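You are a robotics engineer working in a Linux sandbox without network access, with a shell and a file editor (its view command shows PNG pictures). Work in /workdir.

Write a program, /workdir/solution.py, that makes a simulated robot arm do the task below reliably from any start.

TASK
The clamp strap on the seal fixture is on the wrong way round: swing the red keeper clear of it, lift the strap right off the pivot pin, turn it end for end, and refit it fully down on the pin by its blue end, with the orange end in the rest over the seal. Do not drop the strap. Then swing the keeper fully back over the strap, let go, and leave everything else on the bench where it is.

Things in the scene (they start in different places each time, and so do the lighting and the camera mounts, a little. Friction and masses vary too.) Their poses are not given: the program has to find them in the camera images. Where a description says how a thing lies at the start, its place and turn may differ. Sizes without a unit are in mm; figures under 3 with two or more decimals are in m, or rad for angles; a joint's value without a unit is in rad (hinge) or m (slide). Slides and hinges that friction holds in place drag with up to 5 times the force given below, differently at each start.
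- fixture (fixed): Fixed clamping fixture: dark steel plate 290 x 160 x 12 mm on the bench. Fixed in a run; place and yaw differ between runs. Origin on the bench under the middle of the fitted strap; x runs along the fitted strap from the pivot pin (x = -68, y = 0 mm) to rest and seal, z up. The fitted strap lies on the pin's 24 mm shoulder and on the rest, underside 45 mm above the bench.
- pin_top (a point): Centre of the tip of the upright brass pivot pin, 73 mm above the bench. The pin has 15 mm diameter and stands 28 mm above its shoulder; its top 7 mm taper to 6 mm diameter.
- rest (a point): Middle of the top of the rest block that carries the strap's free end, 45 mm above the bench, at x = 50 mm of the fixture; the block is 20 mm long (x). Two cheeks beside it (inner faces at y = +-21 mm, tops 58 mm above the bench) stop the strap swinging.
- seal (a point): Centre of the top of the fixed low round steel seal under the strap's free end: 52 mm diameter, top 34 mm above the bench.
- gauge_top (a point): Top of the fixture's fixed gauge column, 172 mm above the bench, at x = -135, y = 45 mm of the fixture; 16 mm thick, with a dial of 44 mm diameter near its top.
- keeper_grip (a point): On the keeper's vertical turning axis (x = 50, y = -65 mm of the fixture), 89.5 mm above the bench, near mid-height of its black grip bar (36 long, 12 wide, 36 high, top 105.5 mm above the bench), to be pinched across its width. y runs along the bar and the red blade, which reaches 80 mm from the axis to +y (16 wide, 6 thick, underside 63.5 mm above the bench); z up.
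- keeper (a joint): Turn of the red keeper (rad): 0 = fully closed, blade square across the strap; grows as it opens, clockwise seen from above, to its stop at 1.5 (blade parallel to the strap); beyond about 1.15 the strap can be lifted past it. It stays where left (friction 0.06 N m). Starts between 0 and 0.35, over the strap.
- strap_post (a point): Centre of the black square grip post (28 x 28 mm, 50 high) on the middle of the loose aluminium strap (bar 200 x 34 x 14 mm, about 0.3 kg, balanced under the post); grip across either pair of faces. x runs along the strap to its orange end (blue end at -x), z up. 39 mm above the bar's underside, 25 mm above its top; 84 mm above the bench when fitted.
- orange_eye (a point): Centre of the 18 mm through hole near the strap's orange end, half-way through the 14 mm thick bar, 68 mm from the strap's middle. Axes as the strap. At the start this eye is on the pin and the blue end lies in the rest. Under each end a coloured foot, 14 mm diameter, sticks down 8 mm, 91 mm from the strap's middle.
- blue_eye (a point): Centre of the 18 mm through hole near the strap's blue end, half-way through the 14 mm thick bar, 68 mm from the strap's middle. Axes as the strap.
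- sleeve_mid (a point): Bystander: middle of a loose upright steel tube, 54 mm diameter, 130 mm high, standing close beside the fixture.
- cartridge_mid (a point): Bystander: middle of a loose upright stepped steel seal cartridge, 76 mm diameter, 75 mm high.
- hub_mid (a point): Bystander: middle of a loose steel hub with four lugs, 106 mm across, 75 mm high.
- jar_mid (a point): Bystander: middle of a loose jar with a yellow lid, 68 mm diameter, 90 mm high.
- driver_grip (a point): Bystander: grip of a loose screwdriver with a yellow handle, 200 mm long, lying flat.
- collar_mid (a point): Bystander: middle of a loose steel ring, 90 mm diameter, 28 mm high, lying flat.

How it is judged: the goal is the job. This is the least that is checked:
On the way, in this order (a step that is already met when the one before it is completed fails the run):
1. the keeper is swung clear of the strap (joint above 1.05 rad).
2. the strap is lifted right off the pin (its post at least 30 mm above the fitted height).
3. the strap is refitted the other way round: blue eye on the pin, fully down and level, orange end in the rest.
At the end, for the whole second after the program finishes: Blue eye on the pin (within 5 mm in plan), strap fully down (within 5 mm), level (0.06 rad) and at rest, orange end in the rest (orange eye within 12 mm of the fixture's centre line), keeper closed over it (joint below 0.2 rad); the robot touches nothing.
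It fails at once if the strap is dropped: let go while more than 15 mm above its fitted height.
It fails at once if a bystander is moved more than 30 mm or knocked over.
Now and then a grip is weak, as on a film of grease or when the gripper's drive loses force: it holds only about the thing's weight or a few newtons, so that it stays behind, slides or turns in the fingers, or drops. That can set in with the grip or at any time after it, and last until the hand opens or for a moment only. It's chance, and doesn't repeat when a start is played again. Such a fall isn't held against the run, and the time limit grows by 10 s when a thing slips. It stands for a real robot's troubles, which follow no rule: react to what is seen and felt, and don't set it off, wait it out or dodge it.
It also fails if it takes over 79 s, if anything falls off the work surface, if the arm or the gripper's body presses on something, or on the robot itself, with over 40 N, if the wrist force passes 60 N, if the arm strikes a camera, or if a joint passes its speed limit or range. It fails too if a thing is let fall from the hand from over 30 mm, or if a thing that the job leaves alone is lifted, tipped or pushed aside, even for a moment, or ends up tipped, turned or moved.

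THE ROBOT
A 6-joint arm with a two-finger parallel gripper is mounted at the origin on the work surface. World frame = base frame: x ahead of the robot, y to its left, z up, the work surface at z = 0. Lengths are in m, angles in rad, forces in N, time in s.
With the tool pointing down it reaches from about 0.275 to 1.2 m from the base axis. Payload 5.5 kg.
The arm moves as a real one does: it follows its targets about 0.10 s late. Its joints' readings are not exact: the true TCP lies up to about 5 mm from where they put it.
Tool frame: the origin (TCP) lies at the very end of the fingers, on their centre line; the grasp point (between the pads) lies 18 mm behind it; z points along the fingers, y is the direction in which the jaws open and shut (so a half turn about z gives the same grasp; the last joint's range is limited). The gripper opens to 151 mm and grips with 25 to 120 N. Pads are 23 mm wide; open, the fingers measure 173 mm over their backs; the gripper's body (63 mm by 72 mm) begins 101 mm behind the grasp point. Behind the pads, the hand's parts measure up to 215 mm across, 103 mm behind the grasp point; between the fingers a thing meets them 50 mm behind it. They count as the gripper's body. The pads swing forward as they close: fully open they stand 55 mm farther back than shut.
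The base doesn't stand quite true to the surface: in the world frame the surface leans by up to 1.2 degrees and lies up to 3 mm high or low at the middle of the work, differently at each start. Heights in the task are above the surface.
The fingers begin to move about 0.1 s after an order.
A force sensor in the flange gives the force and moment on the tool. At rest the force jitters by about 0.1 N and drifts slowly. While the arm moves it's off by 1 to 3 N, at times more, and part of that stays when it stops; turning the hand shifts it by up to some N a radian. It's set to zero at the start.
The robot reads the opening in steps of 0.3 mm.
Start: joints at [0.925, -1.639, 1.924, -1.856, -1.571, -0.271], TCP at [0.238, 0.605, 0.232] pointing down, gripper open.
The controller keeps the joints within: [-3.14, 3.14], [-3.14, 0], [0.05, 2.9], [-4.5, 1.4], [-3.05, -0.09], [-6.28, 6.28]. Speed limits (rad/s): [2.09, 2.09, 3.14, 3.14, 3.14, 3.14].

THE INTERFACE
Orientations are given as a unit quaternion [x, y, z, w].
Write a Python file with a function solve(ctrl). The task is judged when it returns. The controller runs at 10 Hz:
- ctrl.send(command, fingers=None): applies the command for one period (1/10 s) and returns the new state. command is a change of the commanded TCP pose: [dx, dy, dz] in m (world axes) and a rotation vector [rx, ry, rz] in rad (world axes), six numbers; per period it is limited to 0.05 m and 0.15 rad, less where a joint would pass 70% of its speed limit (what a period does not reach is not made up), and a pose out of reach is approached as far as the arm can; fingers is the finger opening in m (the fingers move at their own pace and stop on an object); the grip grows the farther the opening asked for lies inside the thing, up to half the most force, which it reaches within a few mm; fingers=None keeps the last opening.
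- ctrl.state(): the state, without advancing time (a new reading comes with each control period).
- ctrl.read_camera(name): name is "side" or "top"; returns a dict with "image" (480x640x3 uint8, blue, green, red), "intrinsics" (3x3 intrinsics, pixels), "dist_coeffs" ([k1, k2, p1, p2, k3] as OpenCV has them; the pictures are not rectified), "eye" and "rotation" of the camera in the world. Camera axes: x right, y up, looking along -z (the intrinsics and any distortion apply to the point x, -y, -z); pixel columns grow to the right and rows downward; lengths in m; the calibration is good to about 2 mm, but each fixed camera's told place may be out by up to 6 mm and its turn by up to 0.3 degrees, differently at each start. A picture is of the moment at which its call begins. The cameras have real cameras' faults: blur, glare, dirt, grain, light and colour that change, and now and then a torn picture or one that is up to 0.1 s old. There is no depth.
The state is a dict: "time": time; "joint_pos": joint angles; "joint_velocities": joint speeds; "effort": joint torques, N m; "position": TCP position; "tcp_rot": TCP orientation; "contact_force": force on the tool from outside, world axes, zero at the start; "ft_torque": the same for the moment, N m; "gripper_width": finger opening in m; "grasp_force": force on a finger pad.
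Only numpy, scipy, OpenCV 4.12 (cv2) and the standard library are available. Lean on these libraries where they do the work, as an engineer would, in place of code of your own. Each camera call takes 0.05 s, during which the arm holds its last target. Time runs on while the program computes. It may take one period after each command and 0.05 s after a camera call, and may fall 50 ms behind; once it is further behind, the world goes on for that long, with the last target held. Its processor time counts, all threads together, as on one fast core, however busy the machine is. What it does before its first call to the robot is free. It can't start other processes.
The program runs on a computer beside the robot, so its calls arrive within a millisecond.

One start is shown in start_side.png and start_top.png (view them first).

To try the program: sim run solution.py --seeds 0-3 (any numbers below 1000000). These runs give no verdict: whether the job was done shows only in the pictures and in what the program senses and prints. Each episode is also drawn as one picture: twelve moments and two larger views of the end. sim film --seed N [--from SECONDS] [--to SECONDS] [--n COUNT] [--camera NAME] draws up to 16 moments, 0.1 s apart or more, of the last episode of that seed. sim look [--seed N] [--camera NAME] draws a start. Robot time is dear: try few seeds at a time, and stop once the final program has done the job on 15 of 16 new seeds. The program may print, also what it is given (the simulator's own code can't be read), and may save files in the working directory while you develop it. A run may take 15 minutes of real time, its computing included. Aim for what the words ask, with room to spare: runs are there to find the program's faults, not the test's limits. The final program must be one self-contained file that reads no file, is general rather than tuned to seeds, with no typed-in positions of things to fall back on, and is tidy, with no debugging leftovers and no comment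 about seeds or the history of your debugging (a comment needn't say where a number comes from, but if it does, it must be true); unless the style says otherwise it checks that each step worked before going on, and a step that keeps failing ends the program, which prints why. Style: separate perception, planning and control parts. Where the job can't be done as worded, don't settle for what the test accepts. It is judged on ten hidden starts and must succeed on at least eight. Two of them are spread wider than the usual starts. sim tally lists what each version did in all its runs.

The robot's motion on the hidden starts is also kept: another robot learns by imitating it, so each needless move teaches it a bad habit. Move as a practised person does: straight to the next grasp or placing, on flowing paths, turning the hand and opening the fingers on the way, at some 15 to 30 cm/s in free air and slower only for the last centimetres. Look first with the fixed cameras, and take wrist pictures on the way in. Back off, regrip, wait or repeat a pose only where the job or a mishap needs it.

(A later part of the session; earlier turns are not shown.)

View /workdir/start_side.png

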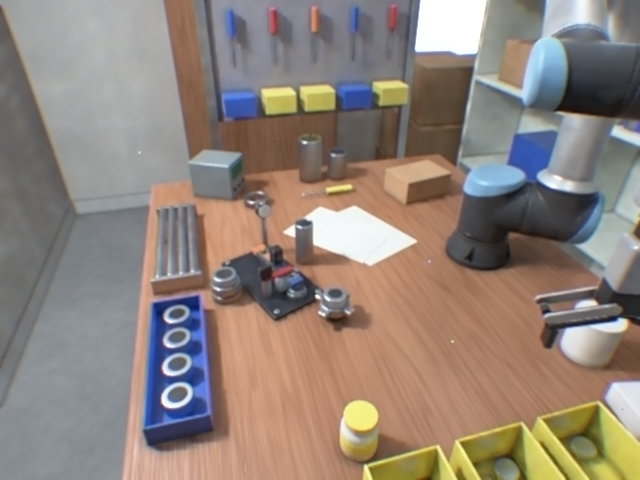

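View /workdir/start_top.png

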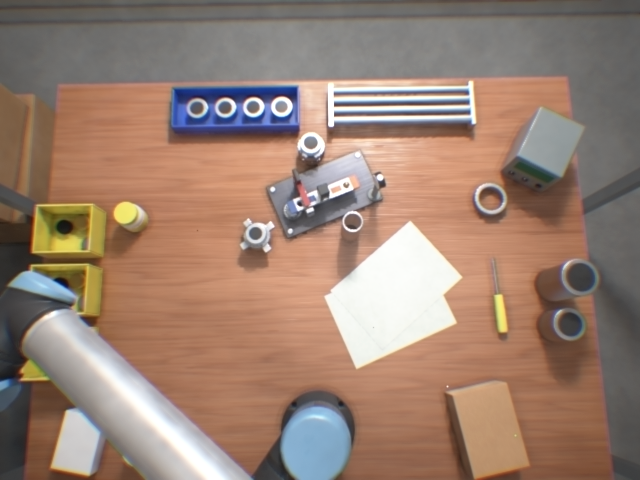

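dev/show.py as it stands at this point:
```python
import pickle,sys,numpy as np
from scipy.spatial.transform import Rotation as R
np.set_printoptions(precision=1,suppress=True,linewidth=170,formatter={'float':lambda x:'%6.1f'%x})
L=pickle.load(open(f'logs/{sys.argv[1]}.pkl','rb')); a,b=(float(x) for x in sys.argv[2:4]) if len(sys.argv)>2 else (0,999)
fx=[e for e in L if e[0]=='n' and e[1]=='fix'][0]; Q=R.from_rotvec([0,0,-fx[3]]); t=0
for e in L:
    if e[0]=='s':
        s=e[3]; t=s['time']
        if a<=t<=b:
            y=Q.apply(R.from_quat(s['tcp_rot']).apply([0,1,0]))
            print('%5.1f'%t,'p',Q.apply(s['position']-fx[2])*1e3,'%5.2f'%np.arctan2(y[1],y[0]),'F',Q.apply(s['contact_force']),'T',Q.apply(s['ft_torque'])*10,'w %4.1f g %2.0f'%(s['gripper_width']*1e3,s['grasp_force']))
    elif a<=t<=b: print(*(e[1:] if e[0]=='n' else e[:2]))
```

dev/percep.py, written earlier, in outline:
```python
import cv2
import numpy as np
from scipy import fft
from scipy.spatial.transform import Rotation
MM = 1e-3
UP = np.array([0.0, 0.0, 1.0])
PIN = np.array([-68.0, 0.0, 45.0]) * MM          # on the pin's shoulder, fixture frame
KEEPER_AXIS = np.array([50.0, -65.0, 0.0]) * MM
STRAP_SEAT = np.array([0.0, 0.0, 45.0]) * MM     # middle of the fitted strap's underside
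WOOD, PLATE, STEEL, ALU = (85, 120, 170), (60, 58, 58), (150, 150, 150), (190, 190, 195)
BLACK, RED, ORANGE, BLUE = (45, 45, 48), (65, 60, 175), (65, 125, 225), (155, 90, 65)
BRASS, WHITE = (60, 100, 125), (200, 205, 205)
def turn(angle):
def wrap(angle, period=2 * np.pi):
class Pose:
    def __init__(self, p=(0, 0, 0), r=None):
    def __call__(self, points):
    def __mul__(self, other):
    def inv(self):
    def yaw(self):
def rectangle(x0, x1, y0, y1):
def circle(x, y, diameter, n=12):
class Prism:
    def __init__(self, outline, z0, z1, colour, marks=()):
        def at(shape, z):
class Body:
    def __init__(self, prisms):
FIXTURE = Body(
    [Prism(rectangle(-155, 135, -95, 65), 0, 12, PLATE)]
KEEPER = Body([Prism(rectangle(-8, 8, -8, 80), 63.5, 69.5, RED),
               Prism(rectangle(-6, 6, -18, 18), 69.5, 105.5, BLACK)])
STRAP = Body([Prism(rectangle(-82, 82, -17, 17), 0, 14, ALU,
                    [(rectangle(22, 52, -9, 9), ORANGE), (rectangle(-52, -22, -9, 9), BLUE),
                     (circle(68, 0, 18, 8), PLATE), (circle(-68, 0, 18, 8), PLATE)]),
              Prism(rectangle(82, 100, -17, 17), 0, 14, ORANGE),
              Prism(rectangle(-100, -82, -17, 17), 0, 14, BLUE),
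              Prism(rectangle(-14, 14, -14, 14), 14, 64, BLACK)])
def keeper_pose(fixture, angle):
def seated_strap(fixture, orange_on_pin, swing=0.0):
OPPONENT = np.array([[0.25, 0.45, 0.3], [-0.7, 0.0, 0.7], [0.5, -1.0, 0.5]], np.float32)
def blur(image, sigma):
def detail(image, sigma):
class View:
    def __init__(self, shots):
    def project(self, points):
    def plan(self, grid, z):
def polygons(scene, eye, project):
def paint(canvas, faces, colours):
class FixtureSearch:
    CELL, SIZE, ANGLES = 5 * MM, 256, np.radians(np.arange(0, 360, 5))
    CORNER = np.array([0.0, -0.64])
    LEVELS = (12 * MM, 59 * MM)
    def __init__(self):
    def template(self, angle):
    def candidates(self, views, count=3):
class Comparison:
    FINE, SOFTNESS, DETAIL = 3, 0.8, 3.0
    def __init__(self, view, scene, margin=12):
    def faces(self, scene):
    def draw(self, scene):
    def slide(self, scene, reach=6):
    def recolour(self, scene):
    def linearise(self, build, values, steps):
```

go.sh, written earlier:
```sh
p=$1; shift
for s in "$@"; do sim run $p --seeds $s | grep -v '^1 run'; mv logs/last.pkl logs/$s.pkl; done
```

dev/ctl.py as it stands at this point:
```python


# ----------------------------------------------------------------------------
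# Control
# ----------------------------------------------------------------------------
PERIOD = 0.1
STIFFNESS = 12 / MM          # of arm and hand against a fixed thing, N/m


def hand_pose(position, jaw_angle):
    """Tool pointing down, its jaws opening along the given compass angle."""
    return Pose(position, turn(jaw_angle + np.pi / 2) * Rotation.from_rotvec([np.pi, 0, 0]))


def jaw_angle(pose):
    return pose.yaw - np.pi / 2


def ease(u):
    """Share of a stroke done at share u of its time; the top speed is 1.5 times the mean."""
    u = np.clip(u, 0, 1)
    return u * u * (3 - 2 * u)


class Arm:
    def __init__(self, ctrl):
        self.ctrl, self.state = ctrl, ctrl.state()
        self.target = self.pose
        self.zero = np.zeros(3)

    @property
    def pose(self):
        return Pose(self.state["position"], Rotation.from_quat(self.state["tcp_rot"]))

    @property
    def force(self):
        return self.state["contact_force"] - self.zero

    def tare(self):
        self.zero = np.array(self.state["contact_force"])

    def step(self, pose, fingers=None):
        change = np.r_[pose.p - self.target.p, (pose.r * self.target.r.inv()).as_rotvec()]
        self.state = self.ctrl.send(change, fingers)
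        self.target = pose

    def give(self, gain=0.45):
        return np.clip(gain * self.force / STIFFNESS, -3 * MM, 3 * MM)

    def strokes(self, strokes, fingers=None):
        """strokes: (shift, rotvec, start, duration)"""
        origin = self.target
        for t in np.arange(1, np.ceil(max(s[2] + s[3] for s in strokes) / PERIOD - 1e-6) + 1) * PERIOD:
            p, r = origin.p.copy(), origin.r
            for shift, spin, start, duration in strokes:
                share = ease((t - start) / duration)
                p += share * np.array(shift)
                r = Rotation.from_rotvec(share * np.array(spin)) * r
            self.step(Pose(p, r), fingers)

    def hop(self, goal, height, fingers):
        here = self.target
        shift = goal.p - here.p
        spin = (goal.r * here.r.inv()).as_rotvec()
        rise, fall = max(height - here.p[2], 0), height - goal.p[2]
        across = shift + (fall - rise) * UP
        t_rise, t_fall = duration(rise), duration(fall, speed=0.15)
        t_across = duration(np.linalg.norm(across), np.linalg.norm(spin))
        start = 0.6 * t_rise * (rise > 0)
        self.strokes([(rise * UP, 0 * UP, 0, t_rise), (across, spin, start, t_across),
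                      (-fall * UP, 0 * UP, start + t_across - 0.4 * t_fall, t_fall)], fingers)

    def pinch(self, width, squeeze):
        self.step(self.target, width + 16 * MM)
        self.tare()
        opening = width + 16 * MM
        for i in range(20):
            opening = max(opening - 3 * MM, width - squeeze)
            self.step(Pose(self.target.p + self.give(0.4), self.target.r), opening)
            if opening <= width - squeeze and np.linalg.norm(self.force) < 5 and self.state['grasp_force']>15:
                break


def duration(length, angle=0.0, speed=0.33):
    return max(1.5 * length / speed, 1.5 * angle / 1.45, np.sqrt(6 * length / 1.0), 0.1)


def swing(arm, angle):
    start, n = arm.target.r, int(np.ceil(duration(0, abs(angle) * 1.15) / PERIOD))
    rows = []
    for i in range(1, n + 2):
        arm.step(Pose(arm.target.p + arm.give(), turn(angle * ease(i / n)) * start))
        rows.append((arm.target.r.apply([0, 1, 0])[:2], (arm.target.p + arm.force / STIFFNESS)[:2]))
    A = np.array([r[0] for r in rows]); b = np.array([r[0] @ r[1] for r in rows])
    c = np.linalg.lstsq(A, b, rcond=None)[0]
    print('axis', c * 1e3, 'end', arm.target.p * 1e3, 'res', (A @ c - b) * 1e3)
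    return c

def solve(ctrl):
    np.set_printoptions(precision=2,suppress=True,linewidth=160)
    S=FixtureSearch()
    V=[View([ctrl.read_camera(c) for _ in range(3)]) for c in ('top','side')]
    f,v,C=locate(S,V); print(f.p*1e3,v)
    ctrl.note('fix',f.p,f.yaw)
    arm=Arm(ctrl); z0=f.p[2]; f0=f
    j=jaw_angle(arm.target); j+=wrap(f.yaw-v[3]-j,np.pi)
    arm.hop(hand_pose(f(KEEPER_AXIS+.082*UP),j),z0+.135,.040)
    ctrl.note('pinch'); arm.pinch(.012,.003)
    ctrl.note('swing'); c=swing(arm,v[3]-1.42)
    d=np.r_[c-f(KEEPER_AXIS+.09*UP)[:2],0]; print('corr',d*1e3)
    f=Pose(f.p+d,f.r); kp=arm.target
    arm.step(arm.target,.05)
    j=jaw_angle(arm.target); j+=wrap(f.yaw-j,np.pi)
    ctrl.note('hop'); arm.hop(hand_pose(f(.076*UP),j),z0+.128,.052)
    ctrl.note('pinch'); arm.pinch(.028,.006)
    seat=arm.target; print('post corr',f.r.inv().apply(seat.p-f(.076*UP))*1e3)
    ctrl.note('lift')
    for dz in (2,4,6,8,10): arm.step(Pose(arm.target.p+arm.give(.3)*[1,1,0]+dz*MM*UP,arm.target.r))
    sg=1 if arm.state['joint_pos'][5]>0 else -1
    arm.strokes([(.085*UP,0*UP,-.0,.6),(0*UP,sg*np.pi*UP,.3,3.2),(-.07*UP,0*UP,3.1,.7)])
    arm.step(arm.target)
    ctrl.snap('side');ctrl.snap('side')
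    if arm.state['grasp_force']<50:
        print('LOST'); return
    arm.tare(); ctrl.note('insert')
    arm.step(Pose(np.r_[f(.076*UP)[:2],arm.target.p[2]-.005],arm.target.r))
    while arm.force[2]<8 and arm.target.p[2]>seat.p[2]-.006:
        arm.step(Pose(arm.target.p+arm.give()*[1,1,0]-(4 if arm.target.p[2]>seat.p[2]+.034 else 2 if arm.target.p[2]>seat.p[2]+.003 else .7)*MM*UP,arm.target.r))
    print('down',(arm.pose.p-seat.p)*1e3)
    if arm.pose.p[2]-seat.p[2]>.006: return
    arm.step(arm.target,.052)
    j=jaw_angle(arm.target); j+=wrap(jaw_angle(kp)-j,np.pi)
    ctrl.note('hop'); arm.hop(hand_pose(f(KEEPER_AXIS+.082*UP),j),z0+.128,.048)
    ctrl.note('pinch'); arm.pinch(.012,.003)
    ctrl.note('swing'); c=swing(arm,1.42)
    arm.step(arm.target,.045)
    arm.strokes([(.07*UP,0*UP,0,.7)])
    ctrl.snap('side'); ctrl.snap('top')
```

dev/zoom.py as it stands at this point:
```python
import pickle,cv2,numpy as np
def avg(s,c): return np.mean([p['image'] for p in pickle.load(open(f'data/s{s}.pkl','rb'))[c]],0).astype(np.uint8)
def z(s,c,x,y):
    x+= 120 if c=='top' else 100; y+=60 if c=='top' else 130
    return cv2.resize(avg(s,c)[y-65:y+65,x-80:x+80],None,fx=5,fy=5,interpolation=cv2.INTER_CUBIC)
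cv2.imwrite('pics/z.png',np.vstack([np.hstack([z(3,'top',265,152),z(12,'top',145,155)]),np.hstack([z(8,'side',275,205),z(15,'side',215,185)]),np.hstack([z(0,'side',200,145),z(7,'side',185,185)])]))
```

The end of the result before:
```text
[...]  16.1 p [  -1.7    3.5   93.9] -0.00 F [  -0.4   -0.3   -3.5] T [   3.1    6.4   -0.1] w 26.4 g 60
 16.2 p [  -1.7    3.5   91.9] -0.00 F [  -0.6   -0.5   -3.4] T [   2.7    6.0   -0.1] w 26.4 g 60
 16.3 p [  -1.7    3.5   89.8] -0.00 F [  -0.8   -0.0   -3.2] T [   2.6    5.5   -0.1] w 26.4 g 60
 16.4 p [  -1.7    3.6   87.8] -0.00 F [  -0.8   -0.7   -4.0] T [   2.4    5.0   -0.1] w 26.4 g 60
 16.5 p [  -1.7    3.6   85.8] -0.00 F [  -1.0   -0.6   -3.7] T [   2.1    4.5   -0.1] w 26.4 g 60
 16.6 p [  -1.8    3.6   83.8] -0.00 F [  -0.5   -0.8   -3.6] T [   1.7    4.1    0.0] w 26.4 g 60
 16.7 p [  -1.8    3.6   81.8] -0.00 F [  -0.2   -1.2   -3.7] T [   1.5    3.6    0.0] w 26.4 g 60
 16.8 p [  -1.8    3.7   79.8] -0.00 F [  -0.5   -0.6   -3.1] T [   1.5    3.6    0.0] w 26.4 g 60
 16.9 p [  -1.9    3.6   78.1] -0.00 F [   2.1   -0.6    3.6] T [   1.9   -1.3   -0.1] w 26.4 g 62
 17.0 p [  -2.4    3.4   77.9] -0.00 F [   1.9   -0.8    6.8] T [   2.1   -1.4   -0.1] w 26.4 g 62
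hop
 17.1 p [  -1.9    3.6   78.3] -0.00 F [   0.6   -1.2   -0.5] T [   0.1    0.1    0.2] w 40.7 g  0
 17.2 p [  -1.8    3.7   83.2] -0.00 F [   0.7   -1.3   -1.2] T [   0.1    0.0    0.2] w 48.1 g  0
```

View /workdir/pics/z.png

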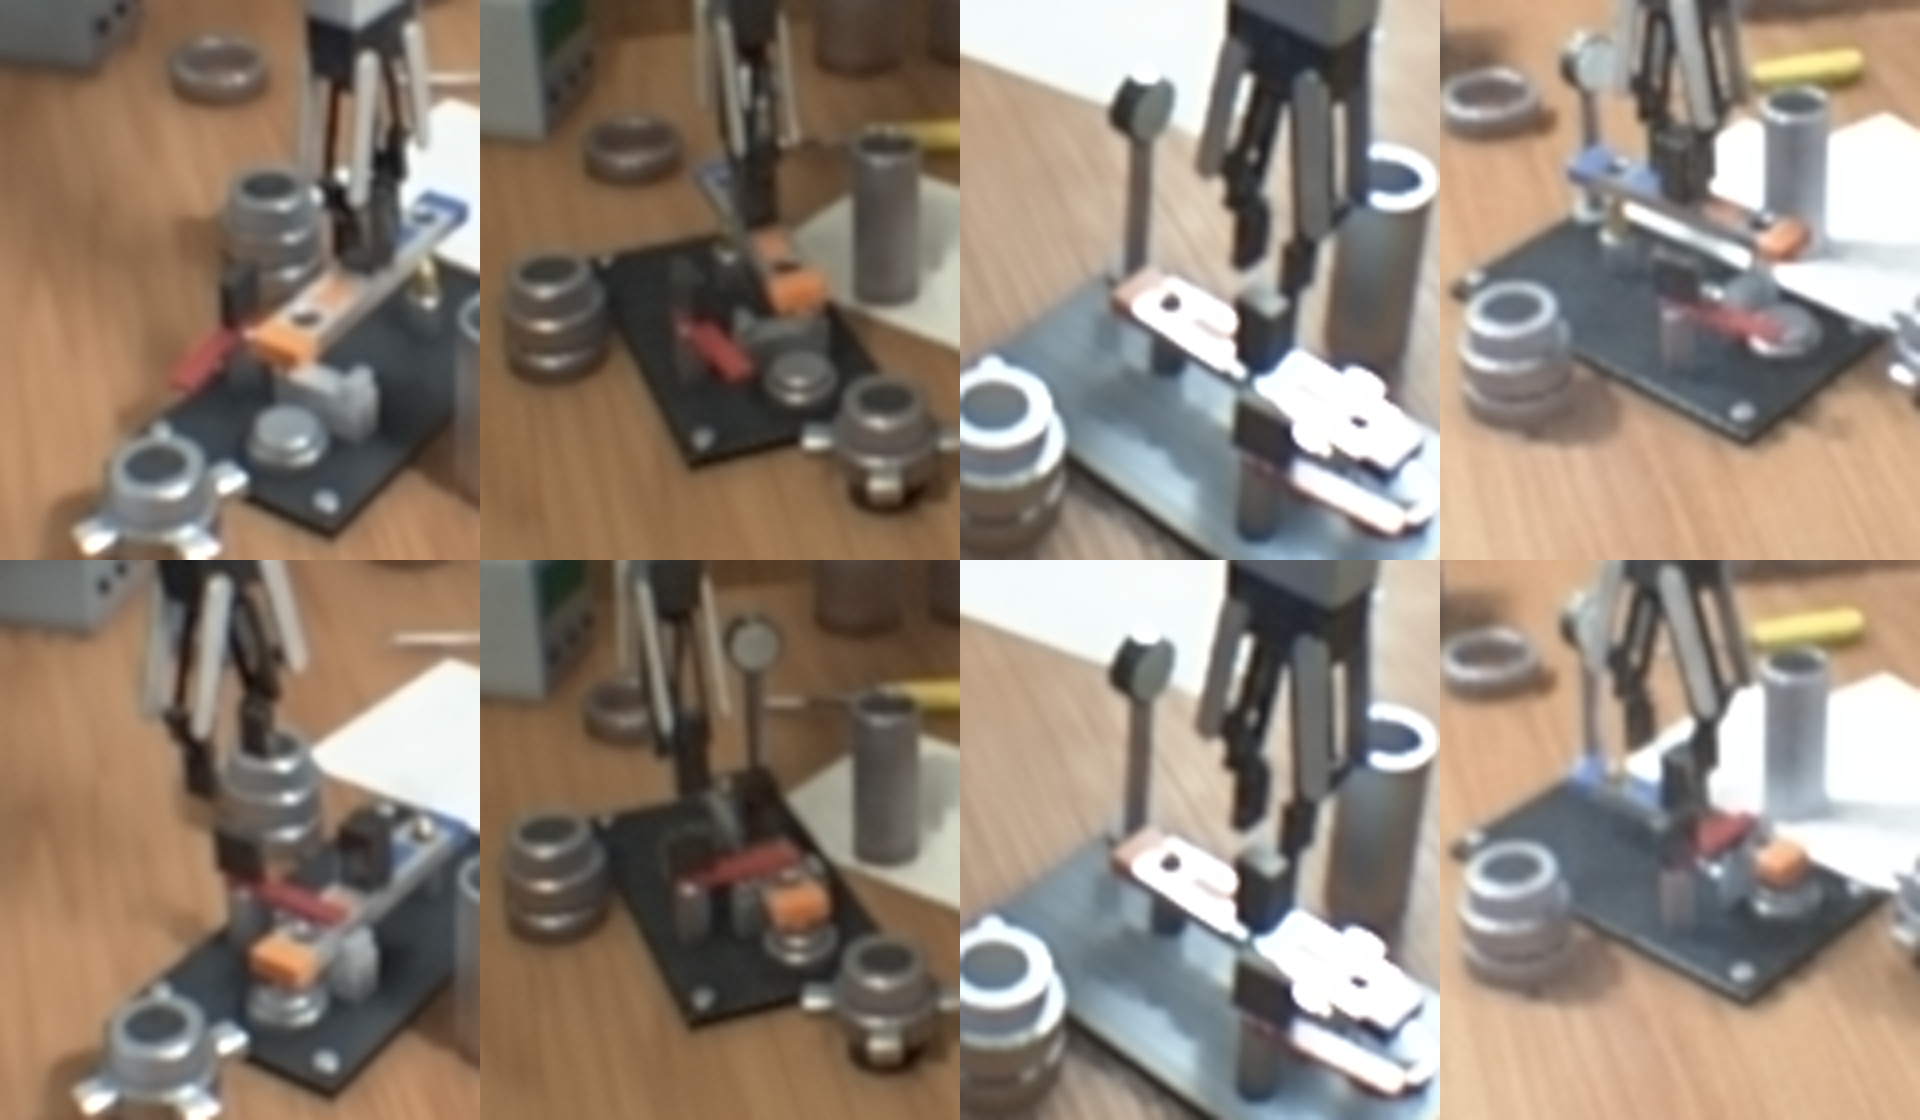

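```bash
cd /workdir; python3 dev/show.py 8 8.4 9.6;  python3 dev/show.py 8 3.4 6.4; python3 dev/show.py 0 4.9 6; python3 - <<'E'
import pickle,numpy as np
for s in (0,3,8,14):
    L=pickle.load(open(f'logs/{s}.pkl','rb'))
    q=np.array([e[3]['joint_pos'] for e in L if e[0]=='s']); print(q.min(0).round(2),q.max(0).round(2))
    print([np.round(e[3]['time'],3) for e in L if e[0]=='s'][140:150])
E
```

```text
  8.5 p [   1.1   -5.1   76.0]  3.14 F [   4.3    0.4    0.6] T [  -0.1    0.0   -0.6] w 34.9 g  0
  8.6 p [   1.1   -5.1   76.0]  3.14 F [   4.3    0.7    0.5] T [   0.0    0.1   -0.6] w 31.9 g  0
  8.7 p [   1.2   -5.1   76.0] -3.14 F [   5.3    0.6    1.2] T [   0.5   -2.9   -0.5] w 29.0 g  0
  8.8 p [   1.1   -5.4   76.3]  3.14 F [   4.5   -0.5    2.2] T [  -1.8   -1.0   -0.8] w 27.0 g 34
  8.9 p [   1.1   -5.6   76.5] -3.14 F [   4.6   -0.4    3.9] T [  -3.5   -1.0   -0.9] w 26.1 g 61
lift
  9.0 p [   1.2   -5.1   76.6]  3.14 F [   3.6    0.3   -1.5] T [  -0.0    0.4   -0.7] w 27.5 g 18
  9.1 p [   1.2   -4.9   78.5]  3.14 F [   4.0   -0.1   -1.6] T [  -0.1   -0.1   -0.6] w 27.5 g 14
  9.2 p [   1.2   -4.9   82.5]  3.14 F [   4.1    0.3   -1.6] T [  -0.2   -0.1   -0.6] w 27.5 g 12
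  9.3 p [   1.2   -5.0   88.6]  3.14 F [   5.7    0.2   -1.7] T [  -0.2   -1.2   -0.7] w 27.5 g 10
  9.4 p [   1.2   -5.0   96.7]  3.14 F [   5.5   -0.3   -1.0] T [  -0.1   -1.8   -0.6] w 27.2 g 12
  9.5 p [   1.2   -5.2  105.6] -3.14 F [   5.5    0.5   -1.1] T [  -0.1   -1.5   -0.5] w 27.0 g 14
  9.6 p [   1.2   -4.9  114.4]  3.14 F [   5.0    0.7   -2.0] T [   0.1    0.2   -0.6] w 22.0 g  0
  3.5 p [  50.9  -65.9   82.3]  3.09 F [  21.1    3.8    9.2] T [  13.0  -64.0    1.0] w 10.8 g 25
  3.6 p [  51.0  -65.9   82.4]  3.09 F [  17.2    1.8    5.9] T [   5.4  -49.6    1.1] w 10.0 g 36
  3.7 p [  51.2  -65.8   82.5]  3.09 F [  12.7   -2.7   -1.8] T [ -11.6  -32.8    0.9] w 10.0 g 36
  3.8 p [  51.3  -65.8   82.5]  3.09 F [   9.9   -4.2   -4.4] T [ -16.5  -20.8    0.9] w 10.0 g 36
  3.9 p [  51.4  -65.8   82.5]  3.09 F [   7.7   -1.5   -0.3] T [  -5.9  -13.4    0.9] w 10.0 g 36
swing
  4.0 p [  51.4  -65.9   82.5]  3.09 F [   7.4    1.4    3.2] T [   5.7   -9.5    0.7] w 10.0 g 37
  4.1 p [  51.5  -65.9   82.5]  3.07 F [   7.3    2.2    2.2] T [   6.4   -8.5    0.7] w 10.0 g 37
  4.2 p [  51.7  -65.9   82.5]  3.03 F [   8.0   -0.2   -0.5] T [  -1.3  -10.3    0.9] w 10.0 g 36
  4.3 p [  51.9  -65.9   82.5]  2.97 F [   9.5   -2.1   -2.1] T [  -6.7  -15.1    0.9] w 10.0 g 36
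  4.4 p [  52.1  -65.9   82.5]  2.89 F [  11.3   -1.6   -1.3] T [  -5.5  -21.2    1.0] w 10.0 g 36
  4.5 p [  52.4  -66.0   82.5]  2.80 F [  13.0   -1.4    0.9] T [  -3.2  -26.9    1.0] w 10.0 g 36
  4.6 p [  52.8  -66.2   82.5]  2.69 F [  15.7   -3.1    0.2] T [  -6.5  -31.3    1.1] w 10.0 g 36
  4.7 p [  53.2  -66.3   82.5]  2.58 F [  15.9   -5.4   -2.2] T [ -13.7  -33.1    1.2] w 10.0 g 36
  4.8 p [  53.6  -66.5   82.5]  2.46 F [  16.6   -6.9   -3.7] T [ -18.3  -32.6    1.2] w 10.0 g 36
  4.9 p [  54.0  -66.9   82.5]  2.34 F [  16.2   -7.6   -1.2] T [ -17.5  -30.8    1.0] w 10.0 g 36
  5.0 p [  54.3  -67.2   82.5]  2.22 F [  16.8   -7.3   -0.5] T [ -16.0  -27.4    1.2] w 10.0 g 36
  5.1 p [  54.7  -67.6   82.5]  2.11 F [  14.1   -8.6   -1.0] T [ -17.7  -21.3    1.3] w 10.0 g 36
  5.2 p [  54.9  -67.9   82.5]  2.01 F [  12.3  -10.1   -1.5] T [ -18.9  -14.3    1.3] w 10.0 g 36
  5.3 p [  55.1  -68.3   82.5]  1.91 F [  11.4   -9.6   -0.5] T [ -15.5   -8.1    1.3] w 10.0 g 36
  5.4 p [  55.3  -68.6   82.5]  1.84 F [   9.2   -7.3    1.4] T [  -8.0   -2.2    1.3] w 10.0 g 36
  5.5 p [  55.4  -68.9   82.5]  1.78 F [   8.2   -6.8    3.3] T [  -1.5    3.3    1.2] w 10.0 g 37
  5.6 p [  55.5  -69.1   82.5]  1.74 F [   6.9   -5.8    2.8] T [   3.2    8.5    1.1] w 10.0 g 37
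  5.7 p [  55.5  -69.2   82.5]  1.73 F [   5.7   -4.1    2.8] T [   8.3   12.7    1.1] w 10.0 g 37
  5.8 p [  55.6  -69.3   82.5]  1.72 F [   4.9   -3.1    3.3] T [  12.4   15.1    1.0] w 10.0 g 37
hop
  5.9 p [  55.9  -69.1   83.2]  1.72 F [   8.8   -6.3   -0.7] T [   0.0    0.0   -0.3] w 24.3 g  0
  6.0 p [  55.9  -69.0   88.1]  1.72 F [   9.0   -6.3   -1.1] T [   0.2   -0.1   -0.2] w 40.4 g  0
  6.1 p [  55.9  -69.1   98.0]  1.72 F [   8.6   -5.8   -1.2] T [   0.0    0.1   -0.3] w 51.9 g  0
  6.2 p [  55.7  -69.3  110.3]  1.72 F [   9.3   -6.7    0.0] T [  -0.3   -0.1   -0.3] w 51.9 g  0
  6.3 p [  55.0  -68.6  121.0]  1.74 F [   9.9   -6.5    1.1] T [  -0.6   -0.1   -0.4] w 51.9 g  0
  6.4 p [  53.1  -66.5  126.9]  1.79 F [   9.5   -6.9    0.3] T [  -0.5   -0.2   -0.4] w 51.9 g  0
  5.0 p [  49.5  -65.8   81.6] -0.19 F [  -6.5    3.4    0.5] T [   1.0    2.2   -0.1] w 19.0 g  0
  5.1 p [  48.8  -65.7   81.7] -0.19 F [ -18.0    8.6   11.1] T [  20.5   45.5   -0.5] w 16.1 g  6
  5.2 p [  47.9  -65.5   81.8] -0.19 F [ -30.4   13.1   20.5] T [  37.9   90.9   -0.5] w 13.5 g 12
  5.3 p [  47.2  -65.4   82.2] -0.19 F [ -31.7   10.7   17.0] T [  28.6   94.9   -0.9] w 10.8 g 28
  5.4 p [  46.8  -65.2   82.5] -0.19 F [ -19.7    1.5   -0.9] T [  -7.2   51.4   -0.8] w 10.3 g 40
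  5.5 p [  46.6  -65.1   82.6] -0.19 F [ -10.7   -4.2  -12.7] T [ -30.1   16.0   -0.9] w 10.3 g 39
  5.6 p [  46.5  -65.1   82.5] -0.19 F [  -8.5   -2.2   -9.6] T [ -21.8    6.8   -1.1] w 10.3 g 40
  5.7 p [  46.5  -65.2   82.4] -0.19 F [  -9.7    3.6   -0.1] T [   0.4   12.5   -1.2] w 10.3 g 41
swing
  5.8 p [  46.5  -65.3   82.4] -0.20 F [ -10.5    6.7    4.0] T [  12.7   15.7    0.7] w 10.3 g 42
  5.9 p [  46.5  -65.3   82.4] -0.22 F [  -7.8    5.1    1.5] T [   7.0    7.1    1.3] w 10.3 g 42
  6.0 p [  46.6  -65.3   82.4] -0.26 F [  -4.2    1.7   -3.2] T [  -4.6   -6.1    1.6] w 10.3 g 41
[-0.33 -1.84  1.92 -2.15 -1.57 -2.65] [ 0.92 -1.55  2.28 -1.86 -1.57  1.93]
[np.float64(14.767), np.float64(14.867), np.float64(15.067), np.float64(15.167), np.float64(15.267), np.float64(15.367), np.float64(15.467), np.float64(15.567), np.float64(15.667), np.float64(15.767)]
[-0.58 -1.9   1.92 -2.16 -1.57 -0.72] [ 0.92 -1.58  2.24 -1.86 -1.57  3.98]
[np.float64(14.825), np.float64(14.925), np.float64(15.025), np.float64(15.225), np.float64(15.325), np.float64(15.425), np.float64(15.525), np.float64(15.625), np.float64(15.725), np.float64(15.825)]
[ 0.2  -1.9   1.93 -2.14 -1.57 -0.28] [ 0.92 -1.64  2.35 -1.86 -1.57  2.86]
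[]
[-0.58 -1.95  1.92 -2.14 -1.57 -1.2 ] [ 0.92 -1.64  2.32 -1.86 -1.57  3.53]
[np.float64(14.758), np.float64(14.858), np.float64(15.058), np.float64(15.158), np.float64(15.258), np.float64(15.358), np.float64(15.458), np.float64(15.558), np.float64(15.658), np.float64(15.758)]
```

```bash
cd /workdir; python3 - <<'E'
s=open('dev/ctl.py').read()
a=s.index("    arm.strokes([(.085*UP"); 
s=s[:a]+'''    import os
    ang=float(open('/workdir/dev/ang').read())
    arm.strokes([(.075*UP,0*UP,-.0,.6),(0*UP,sg*ang*UP,.3,max(.5,ang))])
    w=.0265
    while arm.state['grasp_force']>0.5 and w<.0282:
        w+=.0002; arm.step(arm.target,w); print(round(w*1e3,1),round(arm.state['grasp_force'],1),arm.state['contact_force'][2].round(1))
    for i in range(6): arm.step(arm.target,w); print(round(w*1e3,1),round(arm.state['grasp_force'],1),arm.state['contact_force'][2].round(1))
    arm.strokes([(.05*UP,0*UP,0,.6),(np.array([.3,.5,0])-arm.target.p*[1,1,0],0*UP,.2,2.5)])
    for i in range(3): ctrl.snap('side'); ctrl.snap('top')
    print('end')
'''
open('dev/ctl3.py','w').write(s)
E
cat dev/percep.py dev/ctl3.py dev/wrap.py > dev/e3.py; echo 1.0 > dev/ang; bash dev/go.sh dev/e3.py 12
```

```text
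seed 12: ran (17.38 s, 0.38 s of it while the program computed)
  peaks (forces smoothed over 0.04 s; joint_speed as a share of its limit): {'wrist_N': 41.76, 'joint_speed': 0.47}
  printed:
    [570.71 153.04   1.06] [ 1.02 -0.01 -0.01  0.32]
    axis [650.11 160.43] end [650.38 161.18  83.99] res [ 0.03  0.12  0.05 -0.04 -0.11 -0.07 -0.01 -0.02 -0.02 -0.04  0.03  0.08  0.01 -0.01  0.03]
    corr [-1.5  -2.09  0.  ]
    post corr [ 0.06 -0.06  0.14]
    26.7 60.0 -2.9
    26.9 38.0 -2.6
    27.1 32.2 -2.4
    27.3 26.5 -2.5
    27.5 20.8 -3.3
    27.7 15.4 -2.6
    27.9 10.5 -2.7
    28.1 6.1 -2.9
    28.3 0.5 -0.8
    28.3 0.0 0.1
    28.3 0.0 0.2
    28.3 0.0 -0.0
    28.3 0.0 0.2
    28.3 0.0 0.3
    28.3 0.0 -0.3
    end
seed 12 drawn, picture: /workdir/pics/film_23_12.png
```

```bash
cd /workdir; mv logs/12.pkl logs/d12.pkl; sed -i 's/; print(round(w.*$//' dev/ctl3.py; cat dev/percep.py dev/ctl3.py dev/wrap.py > dev/e3.py
i=20; for a in 0.0 0.25 0.6 1.57 2.1 2.6 2.9; do echo $a > dev/ang; bash dev/go.sh dev/e3.py $i | grep -E "peaks|corr"; mv logs/$i.pkl logs/d$i.pkl; i=$((i+1)); done
cat > dev/dm.py <<'E'
import sys,pickle; sys.path.insert(0,'dev')
from percep import *
T=[]
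for s in sys.argv[1:]:
    L=pickle.load(open(f'logs/{s}.pkl','rb')); fx=[e for e in L if e[0]=='n' and e[1]=='fix'][0]
    print(s,[round(e[3]['grasp_force']) for e in L if e[0]=='s'][85:150:2])
    for c in ('top','side'):
        V=View([e[2] for e in L if e[0]=='c' and e[1]==c][-3:]); x,y=V.project(fx[2]+.04*UP).astype(int)
        im=V.image[y-65:y+65,x-80:x+80]; T.append(cv2.resize((im*115/im.mean()).clip(0,255).astype(np.uint8),None,fx=3,fy=3,interpolation=2))
while len(T)%4: T.append(T[0]*0)
cv2.imwrite('pics/z.png',np.vstack([np.hstack(T[i:i+4]) for i in range(0,len(T),4)]))
E
python3 dev/dm.py d20 d21 d22 d12 d23 d24 d25 d26
```

View /workdir/pics/z.png

```text
  peaks (forces smoothed over 0.04 s; joint_speed as a share of its limit): {'wrist_N': 34.01, 'joint_speed': 0.49}
    corr [-2.35  5.15  0.  ]
    post corr [0.19 0.03 0.43]
  peaks (forces smoothed over 0.04 s; joint_speed as a share of its limit): {'wrist_N': 45.61, 'joint_speed': 0.47}
    corr [-0.61 -8.33  0.  ]
    post corr [0.02 0.09 0.23]
  peaks (forces smoothed over 0.04 s; joint_speed as a share of its limit): {'wrist_N': 8.64, 'joint_speed': 0.5}
    corr [2.92 0.26 0.  ]
    post corr [0.07 0.01 0.09]
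  peaks (forces smoothed over 0.04 s; joint_speed as a share of its limit): {'wrist_N': 27.24, 'joint_speed': 0.47}
    corr [0.92 3.61 0.  ]
    post corr [ 0.01 -0.03  0.12]
  peaks (forces smoothed over 0.04 s; joint_speed as a share of its limit): {'wrist_N': 40.66, 'joint_speed': 0.51}
    corr [ 2.24 -7.44  0.  ]
    post corr [0.12 0.03 0.48]
  peaks (forces smoothed over 0.04 s; joint_speed as a share of its limit): {'wrist_N': 22.85, 'joint_speed': 0.5}
    corr [ 6.02 -2.66  0.  ]
    post corr [ 0.01 -0.07  0.14]
  peaks (forces smoothed over 0.04 s; joint_speed as a share of its limit): {'wrist_N': 20.21, 'joint_speed': 0.5}
    corr [ 2.43 -2.41  0.  ]
    post corr [0.09 0.01 0.16]
d20 [0, 0, 0, 0, 0, 0, 60, 60, 60, 60, 60, 60, 60, 60, 40, 27, 15, 3, 0, 0, 0, 0, 0, 0, 0, 0, 0, 0, 0, 0, 0, 0, 0]
d21 [0, 0, 0, 0, 0, 34, 60, 60, 60, 60, 60, 60, 60, 37, 26, 15, 2, 0, 0, 0, 0, 0, 0, 0, 0, 0, 0, 0, 0, 0, 0, 0, 0]
d22 [0, 0, 0, 0, 0, 61, 10, 8, 10, 0, 0, 0, 0, 0, 0, 0, 0, 0, 0, 0, 0, 0, 0, 0, 0, 0, 0, 0, 0]
d12 [0, 0, 35, 60, 60, 60, 60, 60, 60, 60, 60, 60, 60, 32, 21, 10, 0, 0, 0, 0, 0, 0, 0, 0, 0, 0, 0, 0, 0, 0, 0, 0, 0]
d23 [0, 0, 0, 0, 0, 0, 36, 60, 60, 60, 60, 60, 60, 60, 64, 64, 64, 64, 64, 64, 29, 18, 8, 5, 3, 3, 3, 2, 0, 0, 0, 0, 0]
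d24 [0, 0, 0, 0, 0, 34, 59, 60, 60, 60, 60, 60, 60, 60, 60, 60, 60, 60, 60, 60, 60, 60, 31, 21, 12, 0, 0, 0, 0, 0, 0, 0, 0]
d25 [0, 0, 0, 0, 0, 0, 36, 60, 60, 60, 60, 60, 60, 60, 60, 60, 60, 60, 60, 60, 60, 60, 60, 60, 60, 33, 21, 9, 0, 0, 0, 0, 0]
d26 [0, 0, 0, 0, 0, 0, 61, 60, 60, 60, 60, 60, 60, 60, 60, 60, 60, 60, 60, 60, 60, 60, 60, 60, 60, 60, 33, 21, 9, 0, 0, 0, 0]
```

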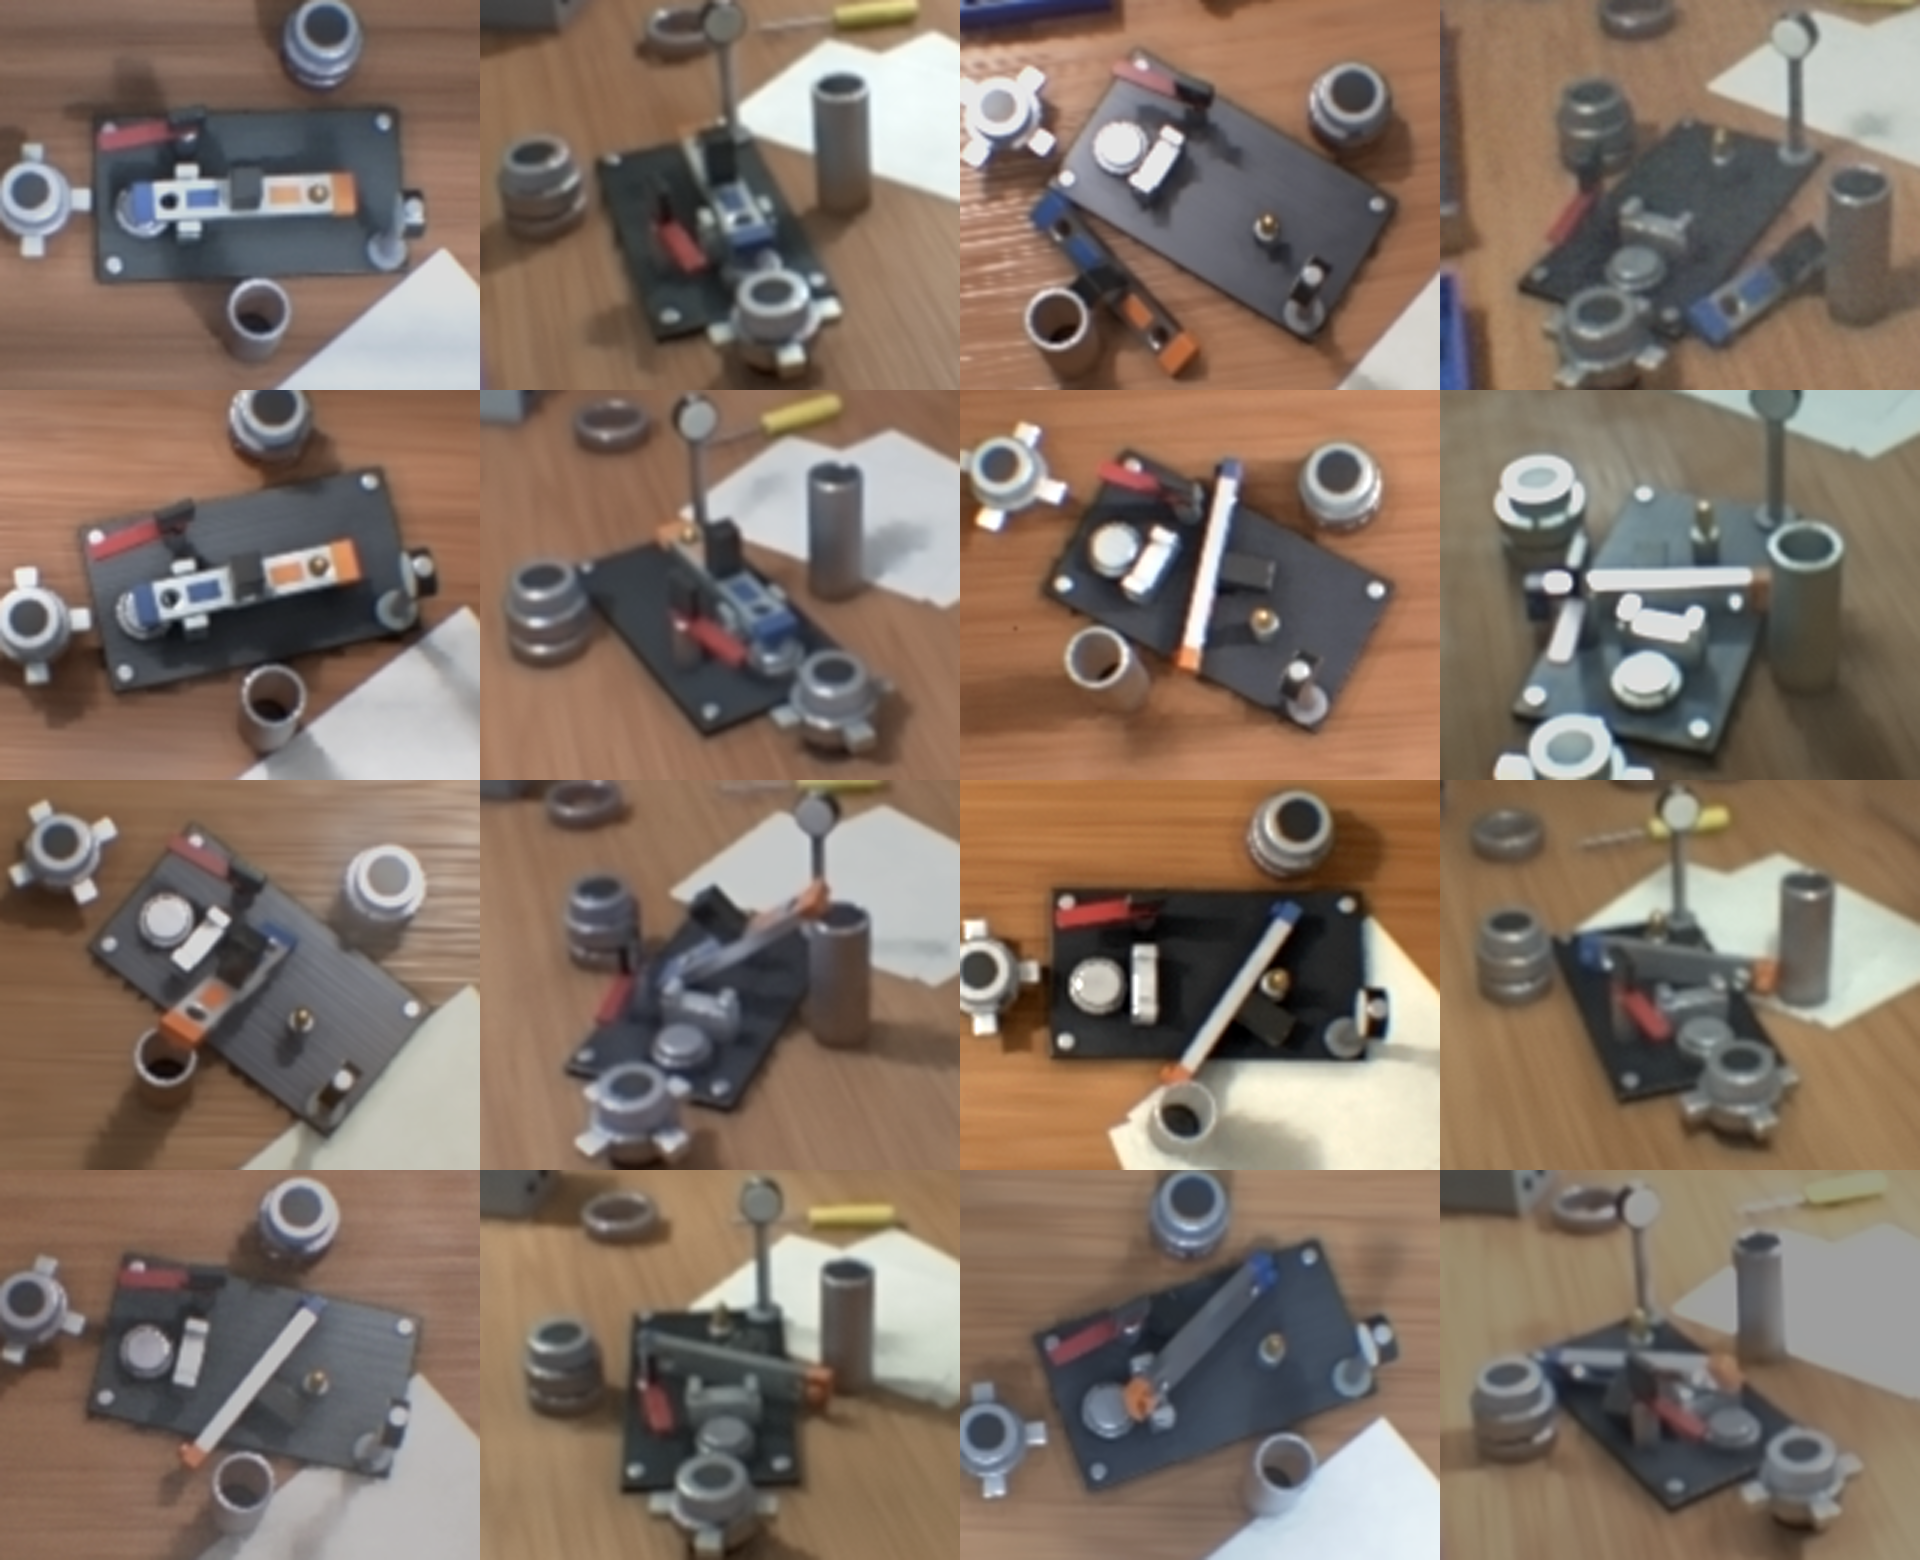

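```bash
cd /workdir; python3 dev/show.py d23 10.3 14.8; python3 dev/show.py d22 9.8 11.3
```

```text
 10.3 p [   3.3    1.4   76.0]  0.00 F [   0.3    8.3    0.0] T [  -0.9   -0.3   -2.8] w 29.0 g  0
 10.4 p [   3.4    1.1   76.3] -0.00 F [   0.1    8.0    2.7] T [  -1.6   -1.1   -2.8] w 27.0 g 36
 10.5 p [   3.4    1.0   76.4]  0.00 F [   0.2    7.1    3.4] T [  -3.1   -1.5   -2.6] w 26.4 g 60
lift
 10.6 p [   3.3    1.4   76.6] -0.00 F [   0.4    7.9   -4.3] T [  -0.8    0.5   -2.6] w 26.4 g 60
 10.7 p [   3.2    1.8   78.3] -0.00 F [  -0.4    8.2   -4.4] T [  -0.9   -0.0   -2.7] w 26.4 g 60
 10.8 p [   3.2    1.9   82.3] -0.00 F [   0.1    7.5   -5.4] T [  -1.0   -0.2   -2.5] w 26.4 g 60
 10.9 p [   3.2    1.8   88.3] -0.00 F [   1.0    7.3   -5.0] T [  -0.9   -0.2   -2.6] w 26.4 g 60
 11.0 p [   3.2    1.8   96.4] -0.00 F [   0.1    7.9   -4.7] T [  -0.9   -0.1   -2.7] w 26.4 g 60
 11.1 p [   3.3    1.6  105.2]  0.00 F [  -0.2    7.7   -3.4] T [  -1.4   -0.2   -2.7] w 26.4 g 60
 11.2 p [   3.2    1.8  113.1] -0.00 F [   0.2    8.5   -5.3] T [  -0.5    0.1   -2.8] w 26.4 g 60
 11.3 p [   3.2    1.9  126.4] -0.00 F [   0.1    8.2   -4.6] T [  -0.9    0.2   -2.5] w 26.4 g 60
 11.4 p [   3.2    1.7  143.8] -0.00 F [   1.1    7.4   -4.3] T [  -1.1   -0.1   -2.6] w 26.4 g 60
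 11.5 p [   3.3    1.4  161.1] -0.03 F [   0.0    6.4   -3.0] T [  -1.3   -0.1   -2.5] w 26.4 g 60
 11.6 p [   3.4    1.2  174.1] -0.08 F [   0.6    6.5   -2.1] T [  -1.5   -0.2   -2.5] w 26.4 g 60
 11.7 p [   3.4    1.2  179.9] -0.16 F [   0.8    6.2   -2.6] T [  -1.2   -0.1   -2.3] w 26.4 g 60
 11.8 p [   3.3    1.5  180.8] -0.26 F [   1.1    5.5   -4.1] T [  -0.9   -0.0   -2.1] w 26.4 g 60
 11.9 p [   3.2    1.6  180.8] -0.38 F [   0.9    5.7   -4.4] T [  -0.9   -0.0   -1.9] w 26.7 g 53
 12.0 p [   3.2    1.6  180.8] -0.52 F [   1.0    5.1   -6.4] T [  -0.9    2.2   -1.6] w 25.8 g 64
 12.1 p [   3.2    1.7  180.7] -0.66 F [   1.1    4.4   -4.5] T [  -0.9   -0.0   -1.3] w 25.8 g 64
 12.2 p [   3.2    1.7  180.7] -0.81 F [   0.8    3.4   -4.4] T [  -0.9   -0.1   -0.9] w 25.8 g 64
 12.3 p [   3.2    1.7  180.7] -0.96 F [   0.6    1.7   -4.0] T [  -0.8    0.1   -0.8] w 25.8 g 64
 12.4 p [   3.2    1.7  180.7] -1.10 F [   0.3    0.3   -4.1] T [  -1.0    0.0   -0.3] w 25.8 g 64
 12.5 p [   3.2    1.7  180.7] -1.23 F [   0.5   -0.4   -4.1] T [  -0.8   -0.1   -0.0] w 25.8 g 64
 12.6 p [   3.2    1.7  180.7] -1.35 F [  -0.8   -0.6   -3.9] T [  -0.7   -0.1    0.0] w 25.8 g 64
 12.7 p [   3.2    1.7  180.7] -1.44 F [  -0.6   -0.7   -4.1] T [  -0.7   -0.1    0.0] w 25.8 g 64
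 12.8 p [   3.2    1.7  180.7] -1.51 F [  -0.8   -0.7   -4.4] T [  -0.8    0.1    0.3] w 25.8 g 64
 12.9 p [   3.2    1.7  180.7] -1.55 F [  -1.0   -0.9   -4.5] T [  -0.8   -0.2    0.3] w 25.8 g 64
 13.0 p [   3.2    1.7  180.7] -1.57 F [  -1.1   -0.7   -4.6] T [  -0.8    0.0    0.2] w 25.8 g 64
 13.1 p [   3.2    1.7  180.7] -1.57 F [  -0.8   -0.8   -4.7] T [  -0.7    0.0    0.3] w 27.0 g 34
 13.2 p [   3.2    1.7  180.7] -1.57 F [  -1.1   -0.8   -4.5] T [  -0.6    0.0    0.3] w 27.0 g 29
 13.3 p [   3.2    1.7  180.7] -1.57 F [  -1.1   -1.3   -4.2] T [  -0.8    0.0    0.3] w 27.2 g 23
 13.4 p [   3.2    1.7  180.7] -1.57 F [  -1.0   -0.9   -4.3] T [  -0.6   -0.0    0.3] w 27.5 g 18
 13.5 p [   3.2    1.7  180.7] -1.57 F [  -1.0   -0.9   -4.1] T [  -0.8    0.1    0.3] w 27.5 g 13
 13.6 p [   3.2    1.7  180.7] -1.57 F [  -0.8   -0.9   -4.5] T [  -0.7   -0.0    0.4] w 27.8 g  8
 13.7 p [   3.2    1.7  180.7] -1.57 F [  -0.8   -0.9   -4.6] T [  -0.8   -0.1    0.3] w 27.8 g  2
 13.8 p [   3.2    1.7  180.8] -1.57 F [  -1.1   -2.1   -3.8] T [  -3.3   -0.4    0.4] w 28.1 g  5
 13.9 p [   3.2    1.6  180.8] -1.57 F [  -1.0   -1.2   -3.7] T [  -0.3   -0.2    0.4] w 28.4 g  3
 14.0 p [   3.3    1.6  180.8] -1.57 F [  -0.8   -1.2   -3.7] T [  -0.2   -0.2    0.4] w 28.4 g  3
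 14.1 p [   3.2    1.6  180.8] -1.57 F [  -1.3   -1.0   -3.8] T [  -0.2   -0.1    0.3] w 28.4 g  3
 14.2 p [   3.2    1.6  180.8] -1.57 F [  -0.9   -1.4   -3.6] T [  -0.2   -0.2    0.3] w 28.4 g  3
 14.3 p [   3.2    1.6  180.8] -1.57 F [  -1.2   -1.1   -3.7] T [  -0.2   -0.2    0.4] w 28.4 g  3
 14.4 p [   3.2    1.6  180.8] -1.57 F [  -1.3   -1.0   -3.8] T [  -0.2   -0.2    0.3] w 28.4 g  3
 14.5 p [   3.2    1.8  181.5] -1.57 F [  -1.4   -1.3   -4.2] T [  -0.5    0.1    0.3] w 28.4 g  2
 14.6 p [   3.2    1.8  185.7] -1.57 F [  -1.2   -0.5   -4.2] T [  -0.8   -0.0    0.4] w 28.4 g  2
 14.7 p [   3.5    2.2  194.6] -1.57 F [  -2.0   -2.0   -2.5] T [  -5.7    0.4    0.6] w 28.4 g  1
  9.9 p [  -0.9   -3.2   76.0] -3.14 F [   2.1   -0.5    0.5] T [  -0.4   -0.4    0.4] w 34.9 g  0
 10.0 p [  -0.9   -3.2   76.0] -3.14 F [   1.6   -0.5    0.3] T [  -0.4   -0.3    0.3] w 31.9 g  0
 10.1 p [  -0.9   -3.2   76.0] -3.14 F [   1.6   -0.4    0.6] T [  -0.3   -0.3    0.3] w 29.0 g  0
 10.2 p [  -1.0   -3.4   76.2] -3.14 F [   2.3   -0.4    3.1] T [  -1.5   -2.9    0.3] w 27.0 g 35
 10.3 p [  -1.1   -3.6   76.4] -3.14 F [   1.9   -1.2    4.5] T [  -3.4   -1.5    0.4] w 26.4 g 61
lift
 10.4 p [  -0.8   -3.2   76.5] -3.14 F [   1.5    0.0   -2.3] T [  -0.5    0.3    0.4] w 27.2 g 26
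 10.5 p [  -0.8   -3.0   78.5]  3.14 F [   1.5   -0.8   -1.4] T [  -0.2    2.0    0.6] w 27.5 g 10
 10.6 p [  -0.7   -3.0   82.5]  3.14 F [   1.7    0.3   -0.9] T [  -0.1    1.4    0.5] w 27.5 g  9
 10.7 p [  -0.7   -3.1   88.6]  3.14 F [   2.2    0.2   -1.2] T [  -0.1    0.4    0.5] w 27.5 g  8
 10.8 p [  -0.7   -3.1   96.6]  3.14 F [   1.5    0.2   -1.0] T [  -0.2   -0.1    0.3] w 27.5 g  8
 10.9 p [  -0.8   -3.2  105.4] -3.14 F [   2.5    0.8   -0.4] T [  -0.1   -2.7    0.4] w 27.2 g 10
 11.0 p [  -0.7   -3.0  113.3]  3.14 F [   1.4    0.8   -1.8] T [   0.3   -0.3    0.6] w 22.3 g  0
 11.1 p [  -0.7   -3.0  126.7]  3.14 F [   2.7   -0.8   -1.0] T [  -0.1   -0.4    0.5] w 22.0 g  0
 11.2 p [  -0.8   -3.2  144.1]  3.13 F [   1.8   -0.4   -0.5] T [  -0.1    0.0    0.5] w 22.0 g  0
 11.3 p [  -1.0   -3.4  161.4]  3.08 F [   1.6   -0.4    1.0] T [  -0.4   -0.0    0.4] w 22.0 g  0
```

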